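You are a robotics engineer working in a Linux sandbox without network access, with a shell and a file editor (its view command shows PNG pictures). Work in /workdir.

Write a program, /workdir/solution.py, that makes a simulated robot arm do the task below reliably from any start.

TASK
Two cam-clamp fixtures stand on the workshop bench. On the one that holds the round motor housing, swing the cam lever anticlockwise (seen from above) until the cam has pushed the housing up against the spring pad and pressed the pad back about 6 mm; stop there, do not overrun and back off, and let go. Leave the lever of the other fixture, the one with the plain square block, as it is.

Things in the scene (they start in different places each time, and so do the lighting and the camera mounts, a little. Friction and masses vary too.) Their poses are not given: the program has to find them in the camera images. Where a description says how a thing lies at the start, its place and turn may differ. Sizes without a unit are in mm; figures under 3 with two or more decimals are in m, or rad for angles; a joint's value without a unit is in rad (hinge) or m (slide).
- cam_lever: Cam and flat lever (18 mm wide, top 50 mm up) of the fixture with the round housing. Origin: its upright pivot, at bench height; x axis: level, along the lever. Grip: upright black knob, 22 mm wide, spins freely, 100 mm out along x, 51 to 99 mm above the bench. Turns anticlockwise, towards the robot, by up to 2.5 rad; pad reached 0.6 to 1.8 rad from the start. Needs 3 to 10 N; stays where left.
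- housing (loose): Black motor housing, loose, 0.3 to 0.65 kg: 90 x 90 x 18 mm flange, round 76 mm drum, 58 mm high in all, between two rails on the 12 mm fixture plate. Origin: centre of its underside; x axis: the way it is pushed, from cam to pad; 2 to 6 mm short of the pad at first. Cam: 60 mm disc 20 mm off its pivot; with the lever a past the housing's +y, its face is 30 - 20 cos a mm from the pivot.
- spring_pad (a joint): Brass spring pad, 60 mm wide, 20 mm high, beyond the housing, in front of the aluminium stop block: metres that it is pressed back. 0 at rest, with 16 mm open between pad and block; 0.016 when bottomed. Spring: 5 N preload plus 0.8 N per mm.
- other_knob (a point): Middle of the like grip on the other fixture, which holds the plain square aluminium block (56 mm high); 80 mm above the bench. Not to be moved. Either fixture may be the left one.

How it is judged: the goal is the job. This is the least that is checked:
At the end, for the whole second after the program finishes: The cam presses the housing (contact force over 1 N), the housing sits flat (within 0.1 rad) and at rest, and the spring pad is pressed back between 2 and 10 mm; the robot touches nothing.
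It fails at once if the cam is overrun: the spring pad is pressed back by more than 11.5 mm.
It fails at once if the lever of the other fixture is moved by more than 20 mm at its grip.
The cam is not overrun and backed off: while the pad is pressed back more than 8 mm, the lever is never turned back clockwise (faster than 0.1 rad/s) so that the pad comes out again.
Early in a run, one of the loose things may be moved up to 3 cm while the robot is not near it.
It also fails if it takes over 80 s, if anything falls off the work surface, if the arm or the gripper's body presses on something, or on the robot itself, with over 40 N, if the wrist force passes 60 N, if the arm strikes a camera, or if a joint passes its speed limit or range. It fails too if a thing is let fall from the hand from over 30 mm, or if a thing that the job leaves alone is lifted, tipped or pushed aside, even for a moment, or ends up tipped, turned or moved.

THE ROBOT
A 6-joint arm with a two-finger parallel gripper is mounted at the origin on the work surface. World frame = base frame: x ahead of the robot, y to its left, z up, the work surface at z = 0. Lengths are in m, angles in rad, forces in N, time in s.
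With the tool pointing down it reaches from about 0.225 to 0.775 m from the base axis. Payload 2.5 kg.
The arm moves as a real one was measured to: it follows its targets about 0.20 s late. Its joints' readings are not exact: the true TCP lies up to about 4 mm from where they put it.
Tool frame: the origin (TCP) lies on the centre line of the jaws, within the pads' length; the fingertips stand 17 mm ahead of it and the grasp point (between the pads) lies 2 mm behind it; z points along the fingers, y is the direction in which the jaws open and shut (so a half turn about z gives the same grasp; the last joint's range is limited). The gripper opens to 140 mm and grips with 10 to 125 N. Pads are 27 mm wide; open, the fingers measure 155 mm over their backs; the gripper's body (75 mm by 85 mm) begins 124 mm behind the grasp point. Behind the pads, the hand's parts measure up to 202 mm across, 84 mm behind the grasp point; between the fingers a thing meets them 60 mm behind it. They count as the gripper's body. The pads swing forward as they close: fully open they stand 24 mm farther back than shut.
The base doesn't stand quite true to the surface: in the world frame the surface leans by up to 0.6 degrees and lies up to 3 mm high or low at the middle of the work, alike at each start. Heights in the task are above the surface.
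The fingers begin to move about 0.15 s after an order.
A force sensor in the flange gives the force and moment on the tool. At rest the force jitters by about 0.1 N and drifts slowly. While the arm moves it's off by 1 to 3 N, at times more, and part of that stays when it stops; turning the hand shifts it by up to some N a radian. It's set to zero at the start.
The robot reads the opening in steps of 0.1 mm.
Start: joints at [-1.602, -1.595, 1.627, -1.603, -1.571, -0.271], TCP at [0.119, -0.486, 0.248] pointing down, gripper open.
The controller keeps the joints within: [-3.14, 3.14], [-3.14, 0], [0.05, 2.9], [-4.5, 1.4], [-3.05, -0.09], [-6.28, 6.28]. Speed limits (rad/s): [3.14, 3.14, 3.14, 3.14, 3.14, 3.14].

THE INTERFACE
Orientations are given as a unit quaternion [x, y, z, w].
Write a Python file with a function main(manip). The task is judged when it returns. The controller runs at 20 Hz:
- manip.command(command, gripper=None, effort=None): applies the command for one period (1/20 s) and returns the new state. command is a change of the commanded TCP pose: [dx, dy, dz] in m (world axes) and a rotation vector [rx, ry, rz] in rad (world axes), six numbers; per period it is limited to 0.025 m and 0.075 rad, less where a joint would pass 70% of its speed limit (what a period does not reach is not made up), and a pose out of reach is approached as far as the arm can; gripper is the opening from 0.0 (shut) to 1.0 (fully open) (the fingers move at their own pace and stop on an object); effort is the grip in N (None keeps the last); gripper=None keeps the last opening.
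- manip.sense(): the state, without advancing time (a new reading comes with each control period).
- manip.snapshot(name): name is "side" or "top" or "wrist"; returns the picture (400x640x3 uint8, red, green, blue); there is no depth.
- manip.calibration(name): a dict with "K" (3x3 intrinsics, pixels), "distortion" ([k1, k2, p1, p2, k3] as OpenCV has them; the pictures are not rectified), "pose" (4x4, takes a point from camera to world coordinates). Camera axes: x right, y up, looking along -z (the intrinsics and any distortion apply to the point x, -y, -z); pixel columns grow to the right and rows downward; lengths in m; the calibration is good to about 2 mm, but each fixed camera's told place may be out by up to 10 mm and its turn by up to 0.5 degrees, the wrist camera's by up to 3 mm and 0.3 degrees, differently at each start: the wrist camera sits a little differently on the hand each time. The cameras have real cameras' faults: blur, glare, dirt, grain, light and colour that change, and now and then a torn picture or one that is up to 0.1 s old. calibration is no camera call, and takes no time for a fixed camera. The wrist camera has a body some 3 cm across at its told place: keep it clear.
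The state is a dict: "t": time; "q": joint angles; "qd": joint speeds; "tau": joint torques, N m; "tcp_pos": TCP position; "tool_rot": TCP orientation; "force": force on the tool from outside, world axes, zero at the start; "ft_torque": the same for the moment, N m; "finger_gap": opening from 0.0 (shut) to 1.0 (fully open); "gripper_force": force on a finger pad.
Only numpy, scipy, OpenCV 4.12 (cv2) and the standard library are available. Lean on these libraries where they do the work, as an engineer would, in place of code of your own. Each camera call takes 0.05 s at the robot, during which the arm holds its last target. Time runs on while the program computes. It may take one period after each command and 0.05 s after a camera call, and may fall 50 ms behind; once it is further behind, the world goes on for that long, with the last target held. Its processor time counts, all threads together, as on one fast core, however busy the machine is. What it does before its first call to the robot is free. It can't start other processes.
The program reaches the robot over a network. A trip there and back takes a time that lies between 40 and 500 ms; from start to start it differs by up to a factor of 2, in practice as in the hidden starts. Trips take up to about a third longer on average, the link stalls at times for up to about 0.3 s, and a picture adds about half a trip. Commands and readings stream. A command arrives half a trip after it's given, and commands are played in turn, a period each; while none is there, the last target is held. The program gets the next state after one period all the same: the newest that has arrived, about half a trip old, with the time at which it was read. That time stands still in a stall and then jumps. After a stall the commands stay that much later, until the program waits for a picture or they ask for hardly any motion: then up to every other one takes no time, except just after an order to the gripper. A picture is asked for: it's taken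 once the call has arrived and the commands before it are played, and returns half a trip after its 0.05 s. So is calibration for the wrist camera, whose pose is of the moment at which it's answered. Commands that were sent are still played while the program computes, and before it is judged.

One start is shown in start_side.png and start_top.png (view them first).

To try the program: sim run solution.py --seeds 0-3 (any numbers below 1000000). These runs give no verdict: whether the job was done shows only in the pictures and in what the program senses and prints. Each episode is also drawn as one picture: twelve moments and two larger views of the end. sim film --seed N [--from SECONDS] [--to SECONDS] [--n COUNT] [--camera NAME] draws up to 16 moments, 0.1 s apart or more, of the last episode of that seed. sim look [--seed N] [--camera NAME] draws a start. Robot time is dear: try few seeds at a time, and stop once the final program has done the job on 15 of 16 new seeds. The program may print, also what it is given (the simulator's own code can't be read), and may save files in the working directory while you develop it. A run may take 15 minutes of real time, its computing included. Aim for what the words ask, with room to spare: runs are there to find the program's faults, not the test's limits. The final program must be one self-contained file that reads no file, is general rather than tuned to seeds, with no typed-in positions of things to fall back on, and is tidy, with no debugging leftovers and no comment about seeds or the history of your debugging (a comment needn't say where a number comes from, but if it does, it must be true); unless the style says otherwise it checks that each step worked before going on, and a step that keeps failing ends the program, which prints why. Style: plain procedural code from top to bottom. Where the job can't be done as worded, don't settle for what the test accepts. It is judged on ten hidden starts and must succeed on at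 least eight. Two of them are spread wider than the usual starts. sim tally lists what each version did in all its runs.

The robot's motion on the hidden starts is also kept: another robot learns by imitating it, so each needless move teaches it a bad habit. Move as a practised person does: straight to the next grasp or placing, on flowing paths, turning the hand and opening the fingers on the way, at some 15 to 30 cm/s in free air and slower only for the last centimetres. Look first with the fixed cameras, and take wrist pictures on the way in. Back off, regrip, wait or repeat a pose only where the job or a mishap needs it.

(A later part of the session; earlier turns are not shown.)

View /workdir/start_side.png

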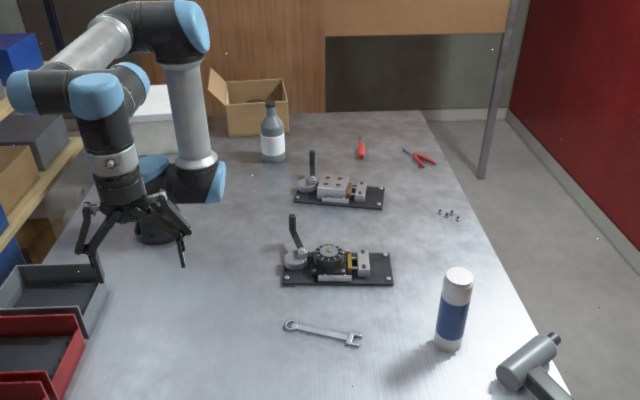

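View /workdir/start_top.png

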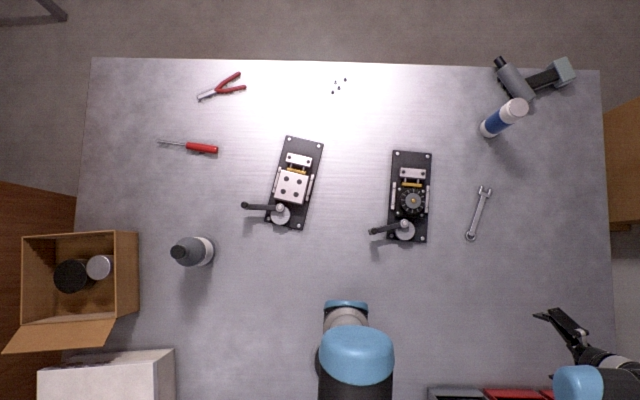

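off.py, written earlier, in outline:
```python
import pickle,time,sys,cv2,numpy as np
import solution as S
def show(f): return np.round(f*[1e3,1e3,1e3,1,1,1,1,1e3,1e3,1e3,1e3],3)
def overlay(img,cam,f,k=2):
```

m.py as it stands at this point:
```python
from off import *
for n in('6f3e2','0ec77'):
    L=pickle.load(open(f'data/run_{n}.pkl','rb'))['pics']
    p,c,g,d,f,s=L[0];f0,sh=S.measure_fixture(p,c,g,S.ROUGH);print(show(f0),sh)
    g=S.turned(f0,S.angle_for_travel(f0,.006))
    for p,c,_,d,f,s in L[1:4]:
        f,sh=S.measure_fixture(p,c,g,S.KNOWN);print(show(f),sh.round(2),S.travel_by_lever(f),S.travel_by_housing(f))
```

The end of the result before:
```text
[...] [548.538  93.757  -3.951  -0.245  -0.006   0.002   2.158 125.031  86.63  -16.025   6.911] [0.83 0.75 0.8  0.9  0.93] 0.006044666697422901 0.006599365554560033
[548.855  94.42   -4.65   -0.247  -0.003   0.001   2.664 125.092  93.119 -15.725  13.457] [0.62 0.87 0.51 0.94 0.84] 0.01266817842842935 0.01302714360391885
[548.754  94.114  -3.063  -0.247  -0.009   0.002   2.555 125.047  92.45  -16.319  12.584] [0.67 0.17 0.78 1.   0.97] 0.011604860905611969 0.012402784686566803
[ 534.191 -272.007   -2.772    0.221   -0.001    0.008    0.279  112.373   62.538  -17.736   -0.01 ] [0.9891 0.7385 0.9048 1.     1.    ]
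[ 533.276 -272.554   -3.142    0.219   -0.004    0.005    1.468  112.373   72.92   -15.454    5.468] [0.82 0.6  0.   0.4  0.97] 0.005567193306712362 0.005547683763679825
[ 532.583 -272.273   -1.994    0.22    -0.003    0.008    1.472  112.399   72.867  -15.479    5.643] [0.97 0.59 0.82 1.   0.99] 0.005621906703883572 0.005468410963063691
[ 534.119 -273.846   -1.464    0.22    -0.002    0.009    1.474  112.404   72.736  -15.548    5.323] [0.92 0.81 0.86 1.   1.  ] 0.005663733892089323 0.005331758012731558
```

```bash
cd /workdir; python3 mkdev.py t; sim run dev.py --seeds 2-7
```

```text
seed 2: ran (16.2 s, 0.35 s of it while the program computed)
  peaks (forces smoothed over 0.04 s; joint_speed as a share of its limit): {'wrist_N': 15.15, 'joint_speed': 0.27}
  printed:
    fixed [443.265  98.677   5.156  -0.064  -0.001  -0.      0.369 121.656  71.798 -17.507  -0.991]
    t4.6 [432.287  97.047  -3.205  -0.065  -0.007   0.011   0.357 121.393  71.732 -17.781  -0.216] [0.96 0.8  0.99 0.97 1.  ] housing -4.7 lever -20.1 qd 0.004
    fit [-0.095  1.46  -0.227  0.376  1.084  0.057] end 1.949
    t9.5 [431.191  95.394  -4.537  -0.065  -0.009   0.011   1.941 121.372  82.635 -15.574   6.445] [0.78 0.86 0.7  0.8  0.96] housing 6.3 lever 5.9 qd 0.002
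    t11.6 [430.697  95.077  -2.293  -0.066  -0.009   0.012   1.941 121.427  81.933 -15.628   5.721] [0.86 0.73 0.97 1.   1.  ] housing 5.5 lever 5.8 qd 0.005
    Done: the pad is pressed back 5.5 mm.
    end t 11.6417
    overhead
    t14.8 [432.481  96.076  -2.614  -0.065  -0.008   0.01    1.934 121.203  81.898 -15.554   5.704] [0.87 0.65 0.92 0.97 1.  ] housing 5.7 lever 5.9 qd 0.001
    log 38158
seed 3: ran (15.46 s, 0.53 s of it while the program computed)
  peaks (forces smoothed over 0.04 s; joint_speed as a share of its limit): {'wrist_N': 20.46, 'joint_speed': 0.23}
  printed:
    fixed [569.143 -66.286   0.948  -0.034  -0.001  -0.001   0.497 114.157  64.732 -17.631  -0.241]
    t4.4 [567.99  -61.222  -2.194  -0.033  -0.001   0.008   0.48  113.921  64.213 -17.712  -0.239] [0.97 0.79 0.97 0.96 0.99] housing -4.7 lever -11.7 qd 0.004
    fit [ 0.039  2.436 -0.434  0.522  1.106 -0.16 ] end 1.567
    t8.9 [566.856 -62.556  -2.573  -0.033  -0.005   0.005   1.542 113.921  74.286 -15.524   5.498] [0.85 0.74 0.   0.4  0.94] housing 5.4 lever 5.5 qd 0.001
    t11.0 [566.592 -62.141  -1.451  -0.035  -0.003   0.008   1.549 113.943  74.353 -15.432   5.701] [0.9  0.68 0.89 0.92 0.96] housing 5.4 lever 5.6 qd 0.005
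    Done: the pad is pressed back 5.4 mm.
    end t 11.025
    overhead
    t14.0 [567.123 -62.802  -2.227  -0.034  -0.002   0.004   1.547 113.569  74.503 -15.385   5.978] [0.91 0.87 0.79 0.97 1.  ] housing 5.9 lever 6.0 qd 0.001
    log ff3e1
seed 4: ran (16.75 s, 0.52 s of it while the program computed)
  peaks (forces smoothed over 0.04 s; joint_speed as a share of its limit): {'wrist_N': 9.3, 'joint_speed': 0.27}
  printed:
    fixed [506.12  197.863  -8.742  -0.136  -0.001   0.002   0.243 119.881  70.111 -17.474  -0.265]
    t5.1 [512.447 196.058  -6.516  -0.126  -0.006   0.004   0.249 120.158  70.46  -17.707  -0.254] [0.97 0.73 0.81 0.97 0.99] housing -4.7 lever -19.5 qd 0.004
    fit [-0.132  0.911  0.575  0.497  0.723  0.559] end 1.884
    t10.0 [511.666 194.532  -6.34   -0.127  -0.009   0.003   1.864 120.127  80.861 -15.622   5.744] [0.69 0.62 0.   0.5  0.97] housing 5.7 lever 5.7 qd 0.002
    t12.2 [511.504 194.6    -5.839  -0.126  -0.009   0.005   1.892 120.13   80.894 -15.594   5.999] [0.97 0.59 0.74 1.   0.91] housing 5.8 lever 6.2 qd 0.002
    Done: the pad is pressed back 5.8 mm.
    end t 12.2167
    overhead
    t15.3 [511.533 193.731  -6.698  -0.125  -0.009   0.001   1.872 119.965  80.867 -15.652   5.902] [0.94 0.72 0.71 0.85 1.  ] housing 5.9 lever 6.0 qd 0.001
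    log 81b81
seed 5: ran (14.9 s, 0.57 s of it while the program computed)
  peaks (forces smoothed over 0.04 s; joint_speed as a share of its limit): {'wrist_N': 14.11, 'joint_speed': 0.26}
  printed:
    fixed [ 515.158 -234.509   -5.084    0.036   -0.003    0.001    0.448  126.032   76.583  -17.279    0.014]
    t3.6 [ 516.557 -238.83    -4.139    0.04    -0.005    0.01     0.444  126.212   76.542  -17.463   -0.151] [0.97 0.79 0.96 1.   1.  ] housing -4.7 lever -24.3 qd 0.003
    fit [ 0.122 -0.387 -0.642  0.598  0.941 -0.36 ] end 2.228
    t8.6 [ 517.298 -238.445   -5.386    0.041   -0.005    0.008    2.215  126.181   87.478  -15.84     6.448] [0.86 0.7  1.   0.91 0.97] housing 6.3 lever 5.8 qd 0.003
    t10.5 [ 516.587 -238.494   -3.435    0.04    -0.006    0.01     2.221  126.244   86.924  -15.836    5.904] [0.89 0.73 0.93 1.   0.97] housing 5.7 lever 5.9 qd 0.007
    Done: the pad is pressed back 5.7 mm.
    end t 10.5083
    overhead
    t13.5 [ 515.636 -239.177   -2.824    0.04    -0.005    0.01     2.215  125.929   86.733  -15.54     5.85 ] [0.86 0.61 0.82 0.88 1.  ] housing 5.8 lever 6.1 qd 0.003
    log a013a
seed 6: ran (15.57 s, 0.51 s of it while the program computed)
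  peaks (forces smoothed over 0.04 s; joint_speed as a share of its limit): {'wrist_N': 15.54, 'joint_speed': 0.26}
  printed:
    fixed [483.364 133.255   0.969   0.211  -0.002  -0.001   0.419 114.475  62.367 -17.274  -0.938]
    t4.7 [486.306 135.511  -2.44    0.208  -0.004   0.003   0.415 114.399  62.955 -17.431  -0.414] [0.96 0.72 0.83 1.   1.  ] housing -6.4 lever -12.7 qd 0.005
    fit [-0.083  0.869  0.047  0.482  1.009 -0.018] end 1.591
    t9.1 [485.794 133.567  -2.148   0.205  -0.009   0.004   1.572 114.399  75.17  -15.404   5.694] [0.81 0.64 0.   0.5  0.97] housing 5.8 lever 5.6 qd 0.002
    t11.2 [485.263 133.928  -1.195   0.206  -0.006   0.005   1.591 114.368  75.336 -15.452   6.121] [0.95 0.53 0.71 0.92 0.99] housing 6.0 lever 6.0 qd 0.004
    Done: the pad is pressed back 6.0 mm.
    end t 11.2083
    overhead
    t14.1 [486.042 133.795  -1.602   0.207  -0.006   0.003   1.583 114.125  75.142 -15.542   6.001] [0.94 0.89 0.81 0.91 1.  ] housing 6.0 lever 6.1 qd 0.003
    log ad6e5
seed 7: ran (15.89 s, 0.33 s of it while the program computed)
  peaks (forces smoothed over 0.04 s; joint_speed as a share of its limit): {'wrist_N': 16.18, 'joint_speed': 0.27}
  printed:
    fixed [ 531.399 -119.852    1.181   -0.364   -0.001   -0.002    0.341  118.583   68.716  -17.703   -0.34 ]
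    t4.3 [ 531.861 -119.614   -2.383   -0.366   -0.004    0.009    0.321  118.762   68.53   -17.991   -0.182] [0.99 0.78 0.99 0.94 1.  ] housing -5.2 lever -17.7 qd 0.005
    fit [-0.204  2.402  0.149  0.424  1.     0.116] end 1.811
    t9.1 [ 530.821 -120.318   -4.131   -0.365   -0.007    0.009    1.804  118.792   80.088  -15.402    6.578] [0.78 0.68 0.4  0.5  0.96] housing 6.3 lever 5.8 qd 0.002
    t11.3 [ 530.295 -120.024   -2.156   -0.365   -0.007    0.01     1.799  118.795   79.526  -15.587    5.797] [0.92 0.82 0.74 0.91 0.97] housing 5.7 lever 5.7 qd 0.004
    Done: the pad is pressed back 5.7 mm.
    end t 11.3167
    overhead
    t14.4 [ 531.009 -121.546   -2.101   -0.366   -0.004    0.006    1.796  118.333   79.355  -15.44     6.018] [0.93 0.61 0.9  0.88 1.  ] housing 6.0 lever 6.1 qd 0.002
    log f47cd
seed 2 drawn, picture: /workdir/pics/film_19_2.png
seed 3 drawn, picture: /workdir/pics/film_19_3.png
seed 4 drawn, picture: /workdir/pics/film_19_4.png
seed 5 drawn, picture: /workdir/pics/film_19_5.png
seed 6 drawn, picture: /workdir/pics/film_19_6.png
seed 7 drawn, picture: /workdir/pics/film_19_7.png
6 run
```

```bash
cd /workdir; cat > tear.py <<'E'
import numpy as np,pickle
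def main(manip):
    pickle.dump([manip.snapshot('wrist') for _ in range(60)],open('data/tear.pkl','wb'))
E
sim run tear.py --seeds 8; python3 -c "
import pickle,numpy as np,cv2
L=np.array(pickle.load(open('data/tear.pkl','rb'))).astype(np.float32);m=np.median(L,0)
d=np.array([np.percentile(abs(cv2.GaussianBlur(x*m.mean()/x.mean()-m,(0,0),1)),99.5) for x in L]);print(d.round(1))
k=np.argsort(-d)[:2];cv2.imwrite('t.png',cv2.vconcat([cv2.hconcat([L[i],128+3*(L[i]-m)]) for i in k])[...,::-1].clip(0,255).astype(np.uint8))"
mkdir -p looks; for s in $(seq 100 159); do f=$(sim look --seed $s --camera top | cut -d' ' -f2); mv $f looks/top$s.png; done; ls looks | wc -l
```

View /workdir/t.png

View /workdir/pics/film_19_4.png

```text
seed 8: ran (29.28 s)
  peaks (forces smoothed over 0.04 s; joint_speed as a share of its limit): {'wrist_N': 0.02, 'joint_speed': 0.0}
1 run
[2.  2.  2.1 2.  1.9 1.9 1.9 2.1 1.9 1.9 1.9 1.9 2.  1.9 1.9 1.9 2.  2.
 1.9 1.9 1.9 2.  1.9 1.9 1.9 1.9 2.  1.9 1.9 1.9 2.  2.  1.9 1.9 1.9 1.9
 1.9 1.9 1.9 2.  1.9 1.9 1.9 2.  2.  1.9 1.9 1.9 2.1 1.9 1.9 1.9 1.9 2.
 1.9 1.9 1.9 2.  2.  1.9]
60
```

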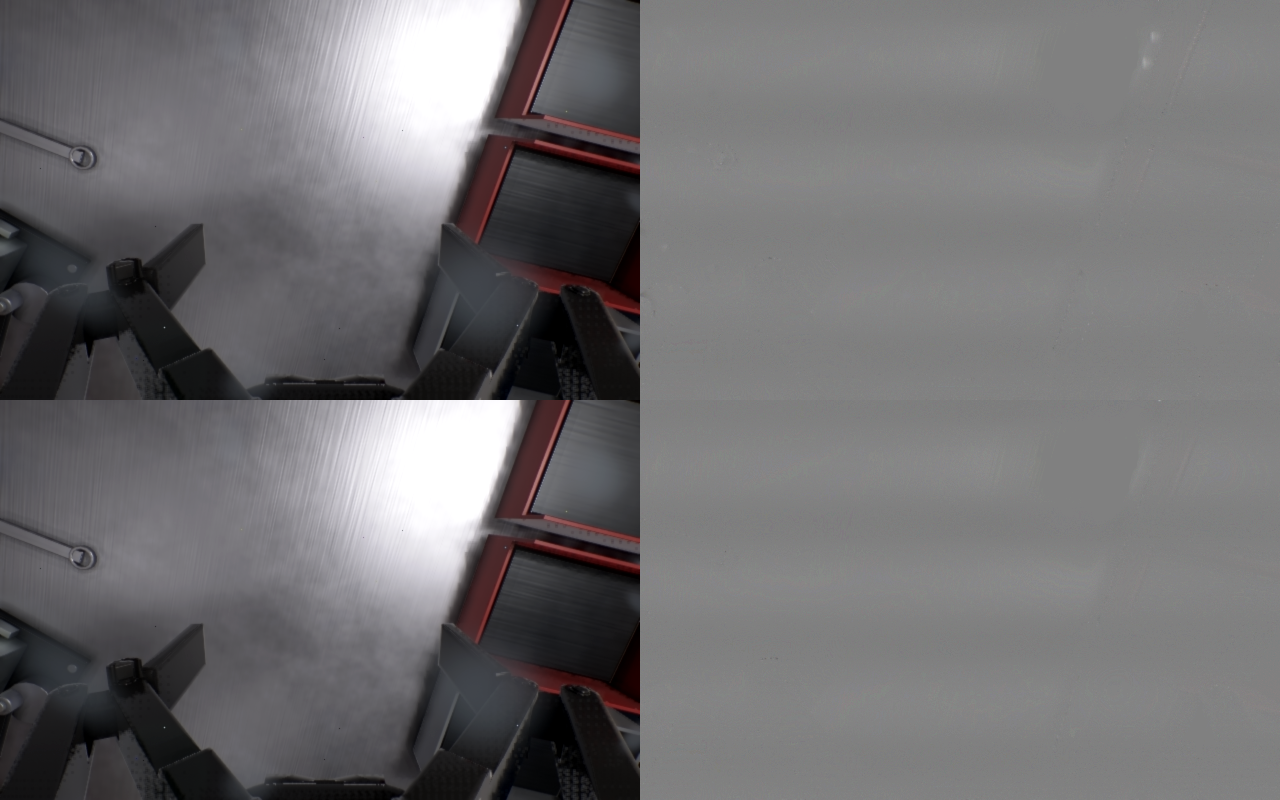

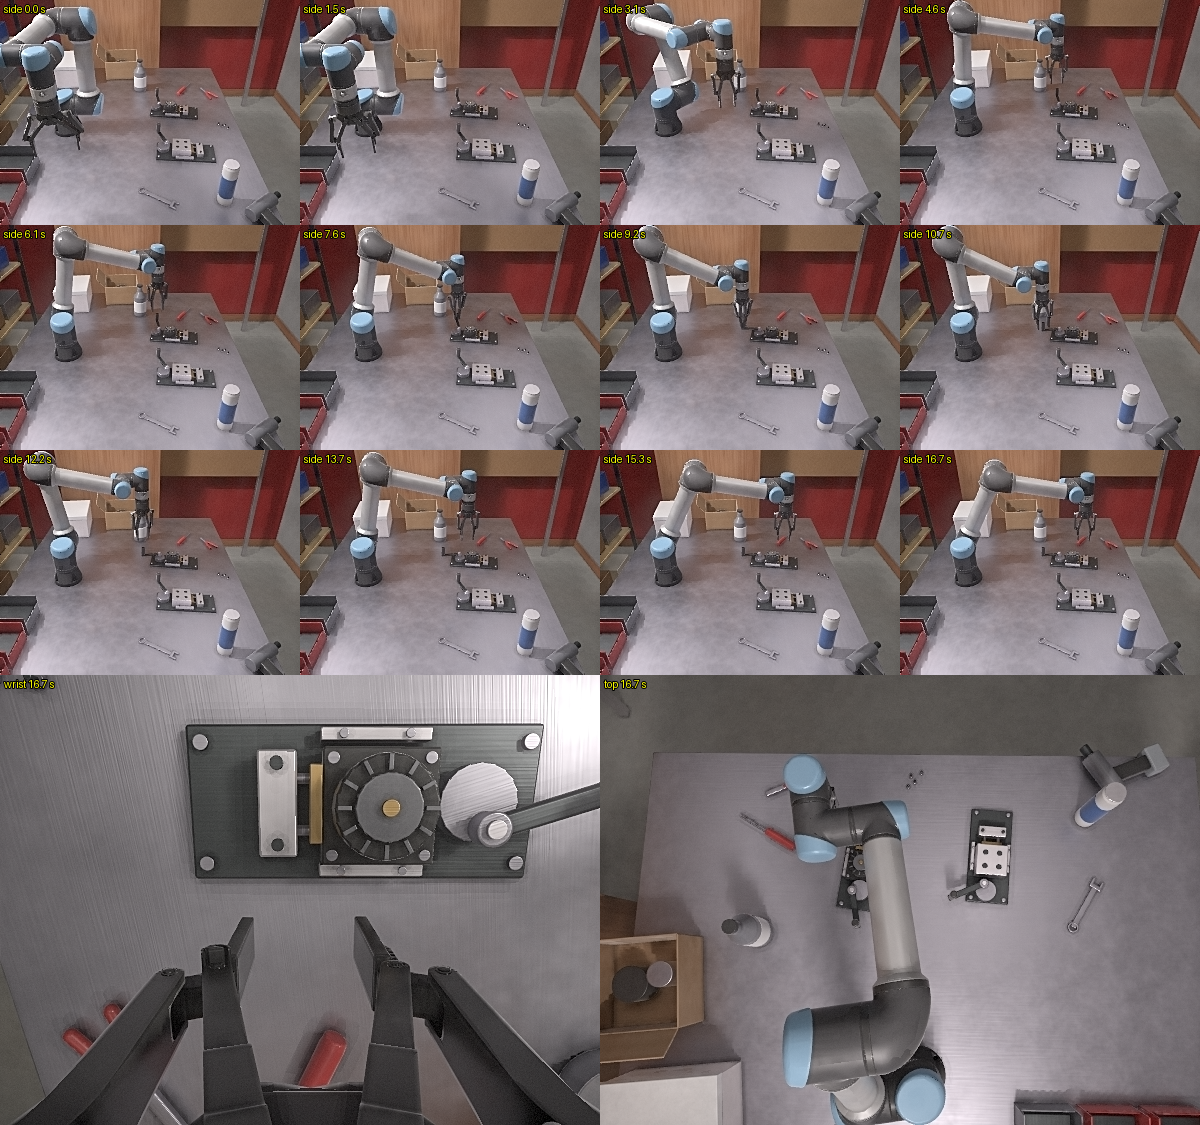

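```bash
cd /workdir; cat > m.py <<'E'
from off import *
import glob
cal=pickle.load(open('data/s5.pkl','rb'))['top_cal'];wl=S.workpiece_lightness;rf=S.refine;rec=[]
def refine(f,c,g,*a):
    f,s=rf(f,c,g,*a);rec.append((s.round(2)[[0,1,2,4]].tolist(),round(float(wl(f,c,g)),2)));return f,s
S.refine=refine;T=[];F=[]
for n in sorted(glob.glob('looks/top*')):
    im=cv2.imread(n);rec.clear();f=S.find_housing_fixture(im[...,::-1].copy(),cal)
    print(n[9:12],None if f is None else show(f)[[0,1,3,6,7,8]],rec)
    if f is not None:
        F.append(show(f));cv2.circle(im,tuple(S.project(S.knob_place(f),cal).astype(int).tolist()),3,(0,255,0),-1)
    T.append(im[50:290,150:510])
print(np.min(F,0),np.max(F,0))
cv2.imwrite('t.png',cv2.resize(cv2.vconcat([cv2.hconcat(T[i:i+6]) for i in range(0,60,6)]),None,fx=.85,fy=.85,interpolation=cv2.INTER_AREA))
E
python3 m.py
```

View /workdir/t.png

```text
100 [477.177 217.725  -0.212   0.318 114.638  64.866] [([0.95, 0.84, 0.76, 0.99], 0.06)]
101 [ 431.685 -133.841   -0.185    0.331  115.232   65.316] [([0.96, 0.71, 0.94, 1.0], 0.12)]
102 [482.297 172.589   0.28    0.495 114.798  67.289] [([0.9, 0.8, 1.0, 1.0], 0.08)]
103 [ 470.159 -155.743    0.125    0.161  118.132   67.773] [([0.92, 0.74, 0.94, 1.0], -0.09)]
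104 [552.349 162.05   -0.161   0.296 123.355  74.778] [([0.9, 0.82, 1.0, 1.0], -0.2)]
105 [515.37  243.913   0.132   0.304 118.217  66.332] [([0.8, 0.7, 1.0, 0.34], 0.97), ([0.88, 0.93, 0.6, 1.0], -40.7)]
106 [ 581.933 -250.057    0.33     0.128  112.901   65.975] [([0.92, 0.63, 0.96, 0.96], -0.09)]
107 [566.087 116.673  -0.184   0.504 123.141  71.806] [([0.95, 0.78, 0.9, 0.96], 0.21)]
108 [532.599 137.255  -0.358   0.182 121.248  71.692] [([0.92, 0.9, 0.99, 0.97], -2.0)]
109 [ 482.187 -173.692   -0.215    0.421  126.078   76.977] [([0.87, 0.81, 0.97, 0.4], 1.0), ([0.96, 0.72, 0.9, 0.99], 0.23)]
110 [ 485.922 -283.187    0.082    0.35   117.861   67.298] [([0.86, 0.68, 1.0, 1.0], 0.28)]
111 [507.752 108.029  -0.162   0.482 113.851  62.992] [([0.93, 0.76, 1.0, 1.0], -0.1)]
112 [558.241 249.644  -0.202   0.322 122.485  75.323] [([0.81, 0.8, 1.0, 0.23], 0.93), ([0.94, 0.88, 1.0, 1.0], -0.8)]
113 [526.253  80.719  -0.169   0.387 121.716  72.147] [([0.91, 0.66, 0.96, 1.0], -0.11)]
114 [ 526.833 -251.216   -0.053    0.525  113.425   63.809] [([0.82, 0.52, 0.94, 1.0], -0.22)]
115 [ 461.351 -150.556    0.157    0.372  118.195   69.6  ] [([0.93, 0.72, 1.0, 1.0], -0.39)]
116 [488.6   163.208   0.313   0.217 119.146  71.073] [([0.76, 0.88, 1.0, 1.0], 0.09)]
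117 [572.046 234.271  -0.348   0.444 120.122  69.196] [([0.95, 0.87, 0.88, 0.96], -0.01)]
118 [ 532.953 -148.502    0.055    0.348  124.256   75.289] [([0.94, 0.69, 1.0, 0.96], -0.02)]
119 [516.814 129.908  -0.245   0.265 125.904  74.411] [([0.88, 0.66, 0.97, 0.96], -0.03)]
120 [523.827  60.166   0.279   0.259 120.991  70.515] [([0.93, 0.65, 0.79, 0.97], 0.14)]
121 [462.284 269.604  -0.065   0.352 112.566  66.146] [([0.96, 0.81, 1.0, 0.99], -0.48)]
122 [593.837 143.151  -0.31    0.312 123.892  75.749] [([0.9, 0.78, 1.0, 1.0], 0.01)]
123 [537.429 -82.368   0.126   0.362 123.845  77.   ] [([0.94, 0.74, 1.0, 1.0], -0.33)]
124 [ 472.781 -240.185    0.241    0.288  116.733   69.571] [([0.94, 0.66, 0.97, 0.97], 0.07)]
125 [558.813 178.042  -0.354   0.124 113.019  62.556] [([0.95, 0.78, 0.99, 0.99], 0.27)]
126 [588.35  171.937   0.27    0.228 114.032  63.028] [([0.85, 0.67, 0.97, 0.23], 0.87), ([0.95, 0.79, 1.0, 0.99], -0.77)]
127 [453.176 224.916   0.278   0.224 112.377  65.726] [([0.91, 0.82, 1.0, 0.97], -0.47)]
128 [605.901 -86.455   0.298   0.22  117.949  68.665] [([0.91, 0.77, 0.83, 0.97], -0.08)]
129 [ 462.662 -184.07     0.099    0.385  115.853   64.879] [([0.93, 0.57, 0.86, 0.96], -0.13)]
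130 [483.898 -59.601  -0.118   0.299 111.745  63.535] [([0.93, 0.78, 0.97, 0.95], -0.0)]
131 [554.658 119.395  -0.151   0.145 124.374  75.508] [([0.82, 0.61, 0.76, 0.28], 0.93), ([0.91, 0.7, 0.89, 0.97], 0.04)]
132 [ 538.224 -192.71     0.184    0.177  116.38    66.504] [([0.93, 0.77, 1.0, 1.0], -0.14)]
133 [392.755 185.627   0.516   0.291 120.208  71.148] [([0.76, 0.57, 0.92, 0.34], 0.81), ([0.76, 0.84, 1.0, 0.97], -0.02)]
134 [ 484.7   -194.962    0.338    0.124  116.322   65.407] [([0.93, 0.7, 1.0, 0.99], 0.2)]
135 [502.849 242.459   0.487   0.244 120.133  69.93 ] [([0.78, 0.75, 0.99, 0.97], 0.14)]
136 [558.34  193.742   0.007   0.363 124.155  71.66 ] [([0.89, 0.78, 0.79, 0.92], 0.15)]
137 [530.111 169.161   0.007   0.308 119.034  71.203] [([0.97, 0.85, 1.0, 0.99], -1.45)]
138 [553.596 203.747  -0.041   0.191 120.624  70.958] [([0.86, 0.9, 1.0, 0.96], -0.04)]
139 [486.659 250.255  -0.353   0.238 121.263  71.899] [([0.94, 0.79, 0.83, 1.0], -0.32)]
140 [548.266 149.693   0.116   0.157 128.137  75.334] [([0.85, 0.75, 1.0, 0.32], 0.85), ([0.86, 0.85, 0.6, 1.0], -18.1)]
141 [ 530.269 -166.659    0.228    0.19   123.633   72.336] [([0.94, 0.64, 0.94, 0.96], 0.01)]
142 [558.047 -68.041   0.033   0.24  118.635  67.462] [([0.94, 0.66, 1.0, 0.95], 0.0)]
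143 [483.785 162.431   0.32    0.486 113.505  63.262] [([0.92, 0.79, 1.0, 1.0], -1.0)]
144 [ 505.324 -271.103   -0.096    0.171  114.046   63.19 ] [([0.95, 0.8, 0.94, 1.0], 0.06)]
145 [512.443 186.574  -0.511   0.301 125.06   74.607] [([0.85, 0.76, 0.97, 0.34], 0.97), ([0.95, 0.79, 1.0, 0.96], 0.11)]
146 [438.477 151.712   0.055   0.246 113.093  63.332] [([0.93, 0.73, 1.0, 0.97], -0.36)]
147 [ 402.468 -189.035   -0.438    0.492  112.841   62.029] [([0.77, 0.79, 0.83, 0.33], 1.03), ([0.96, 0.68, 0.97, 1.0], -0.5)]
148 [ 535.743 -177.537    0.386    0.425  120.815   74.331] [([0.78, 0.44, 1.0, 0.24], 0.91), ([0.85, 0.65, 1.0, 0.93], 0.04)]
149 [499.492 100.891  -0.203   0.186 118.335  71.203] [([0.85, 0.76, 1.0, 1.0], -0.07)]
150 [432.946 196.931   0.185   0.42  116.716  68.344] [([0.87, 0.79, 0.81, 0.95], 0.03)]
151 [ 395.07  -218.903   -0.19     0.51   117.812   69.126] [([0.93, 0.65, 1.0, 0.99], 0.05)]
152 [ 530.22  -260.683   -0.099    0.354  121.426   73.429] [([0.95, 0.7, 1.0, 1.0], -0.63)]
153 [501.374 280.489   0.175   0.441 111.439  60.619] [([0.97, 0.78, 1.0, 1.0], 0.23)]
154 [508.151 214.415   0.122   0.431 115.772  67.797] [([0.92, 0.79, 1.0, 1.0], -0.1)]
155 [535.234 178.947  -0.18    0.19  116.818  66.2  ] [([0.91, 0.88, 1.0, 1.0], -0.32)]
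156 [ 435.06  -160.477   -0.519    0.425  112.55    62.466] [([0.94, 0.69, 1.0, 1.0], -0.08)]
157 [531.258 -80.515   0.056   0.495 121.477  71.722] [([0.95, 0.7, 1.0, 1.0], 0.02)]
158 [ 494.172 -133.883   -0.177    0.124  123.984   75.028] [([0.9, 0.72, 1.0, 0.95], 0.04)]
159 [ 562.078 -107.053   -0.097    0.325  117.133   67.079] [([0.92, 0.72, 0.99, 0.96], -0.81)]
[ 392.755 -283.187  -26.888   -0.519   -0.01    -0.012    0.124  111.439   60.619  -18.629   -0.902] [605.901 280.489  22.092   0.516   0.002   0.012   0.525 128.137  77.    -16.317   0.563]
```

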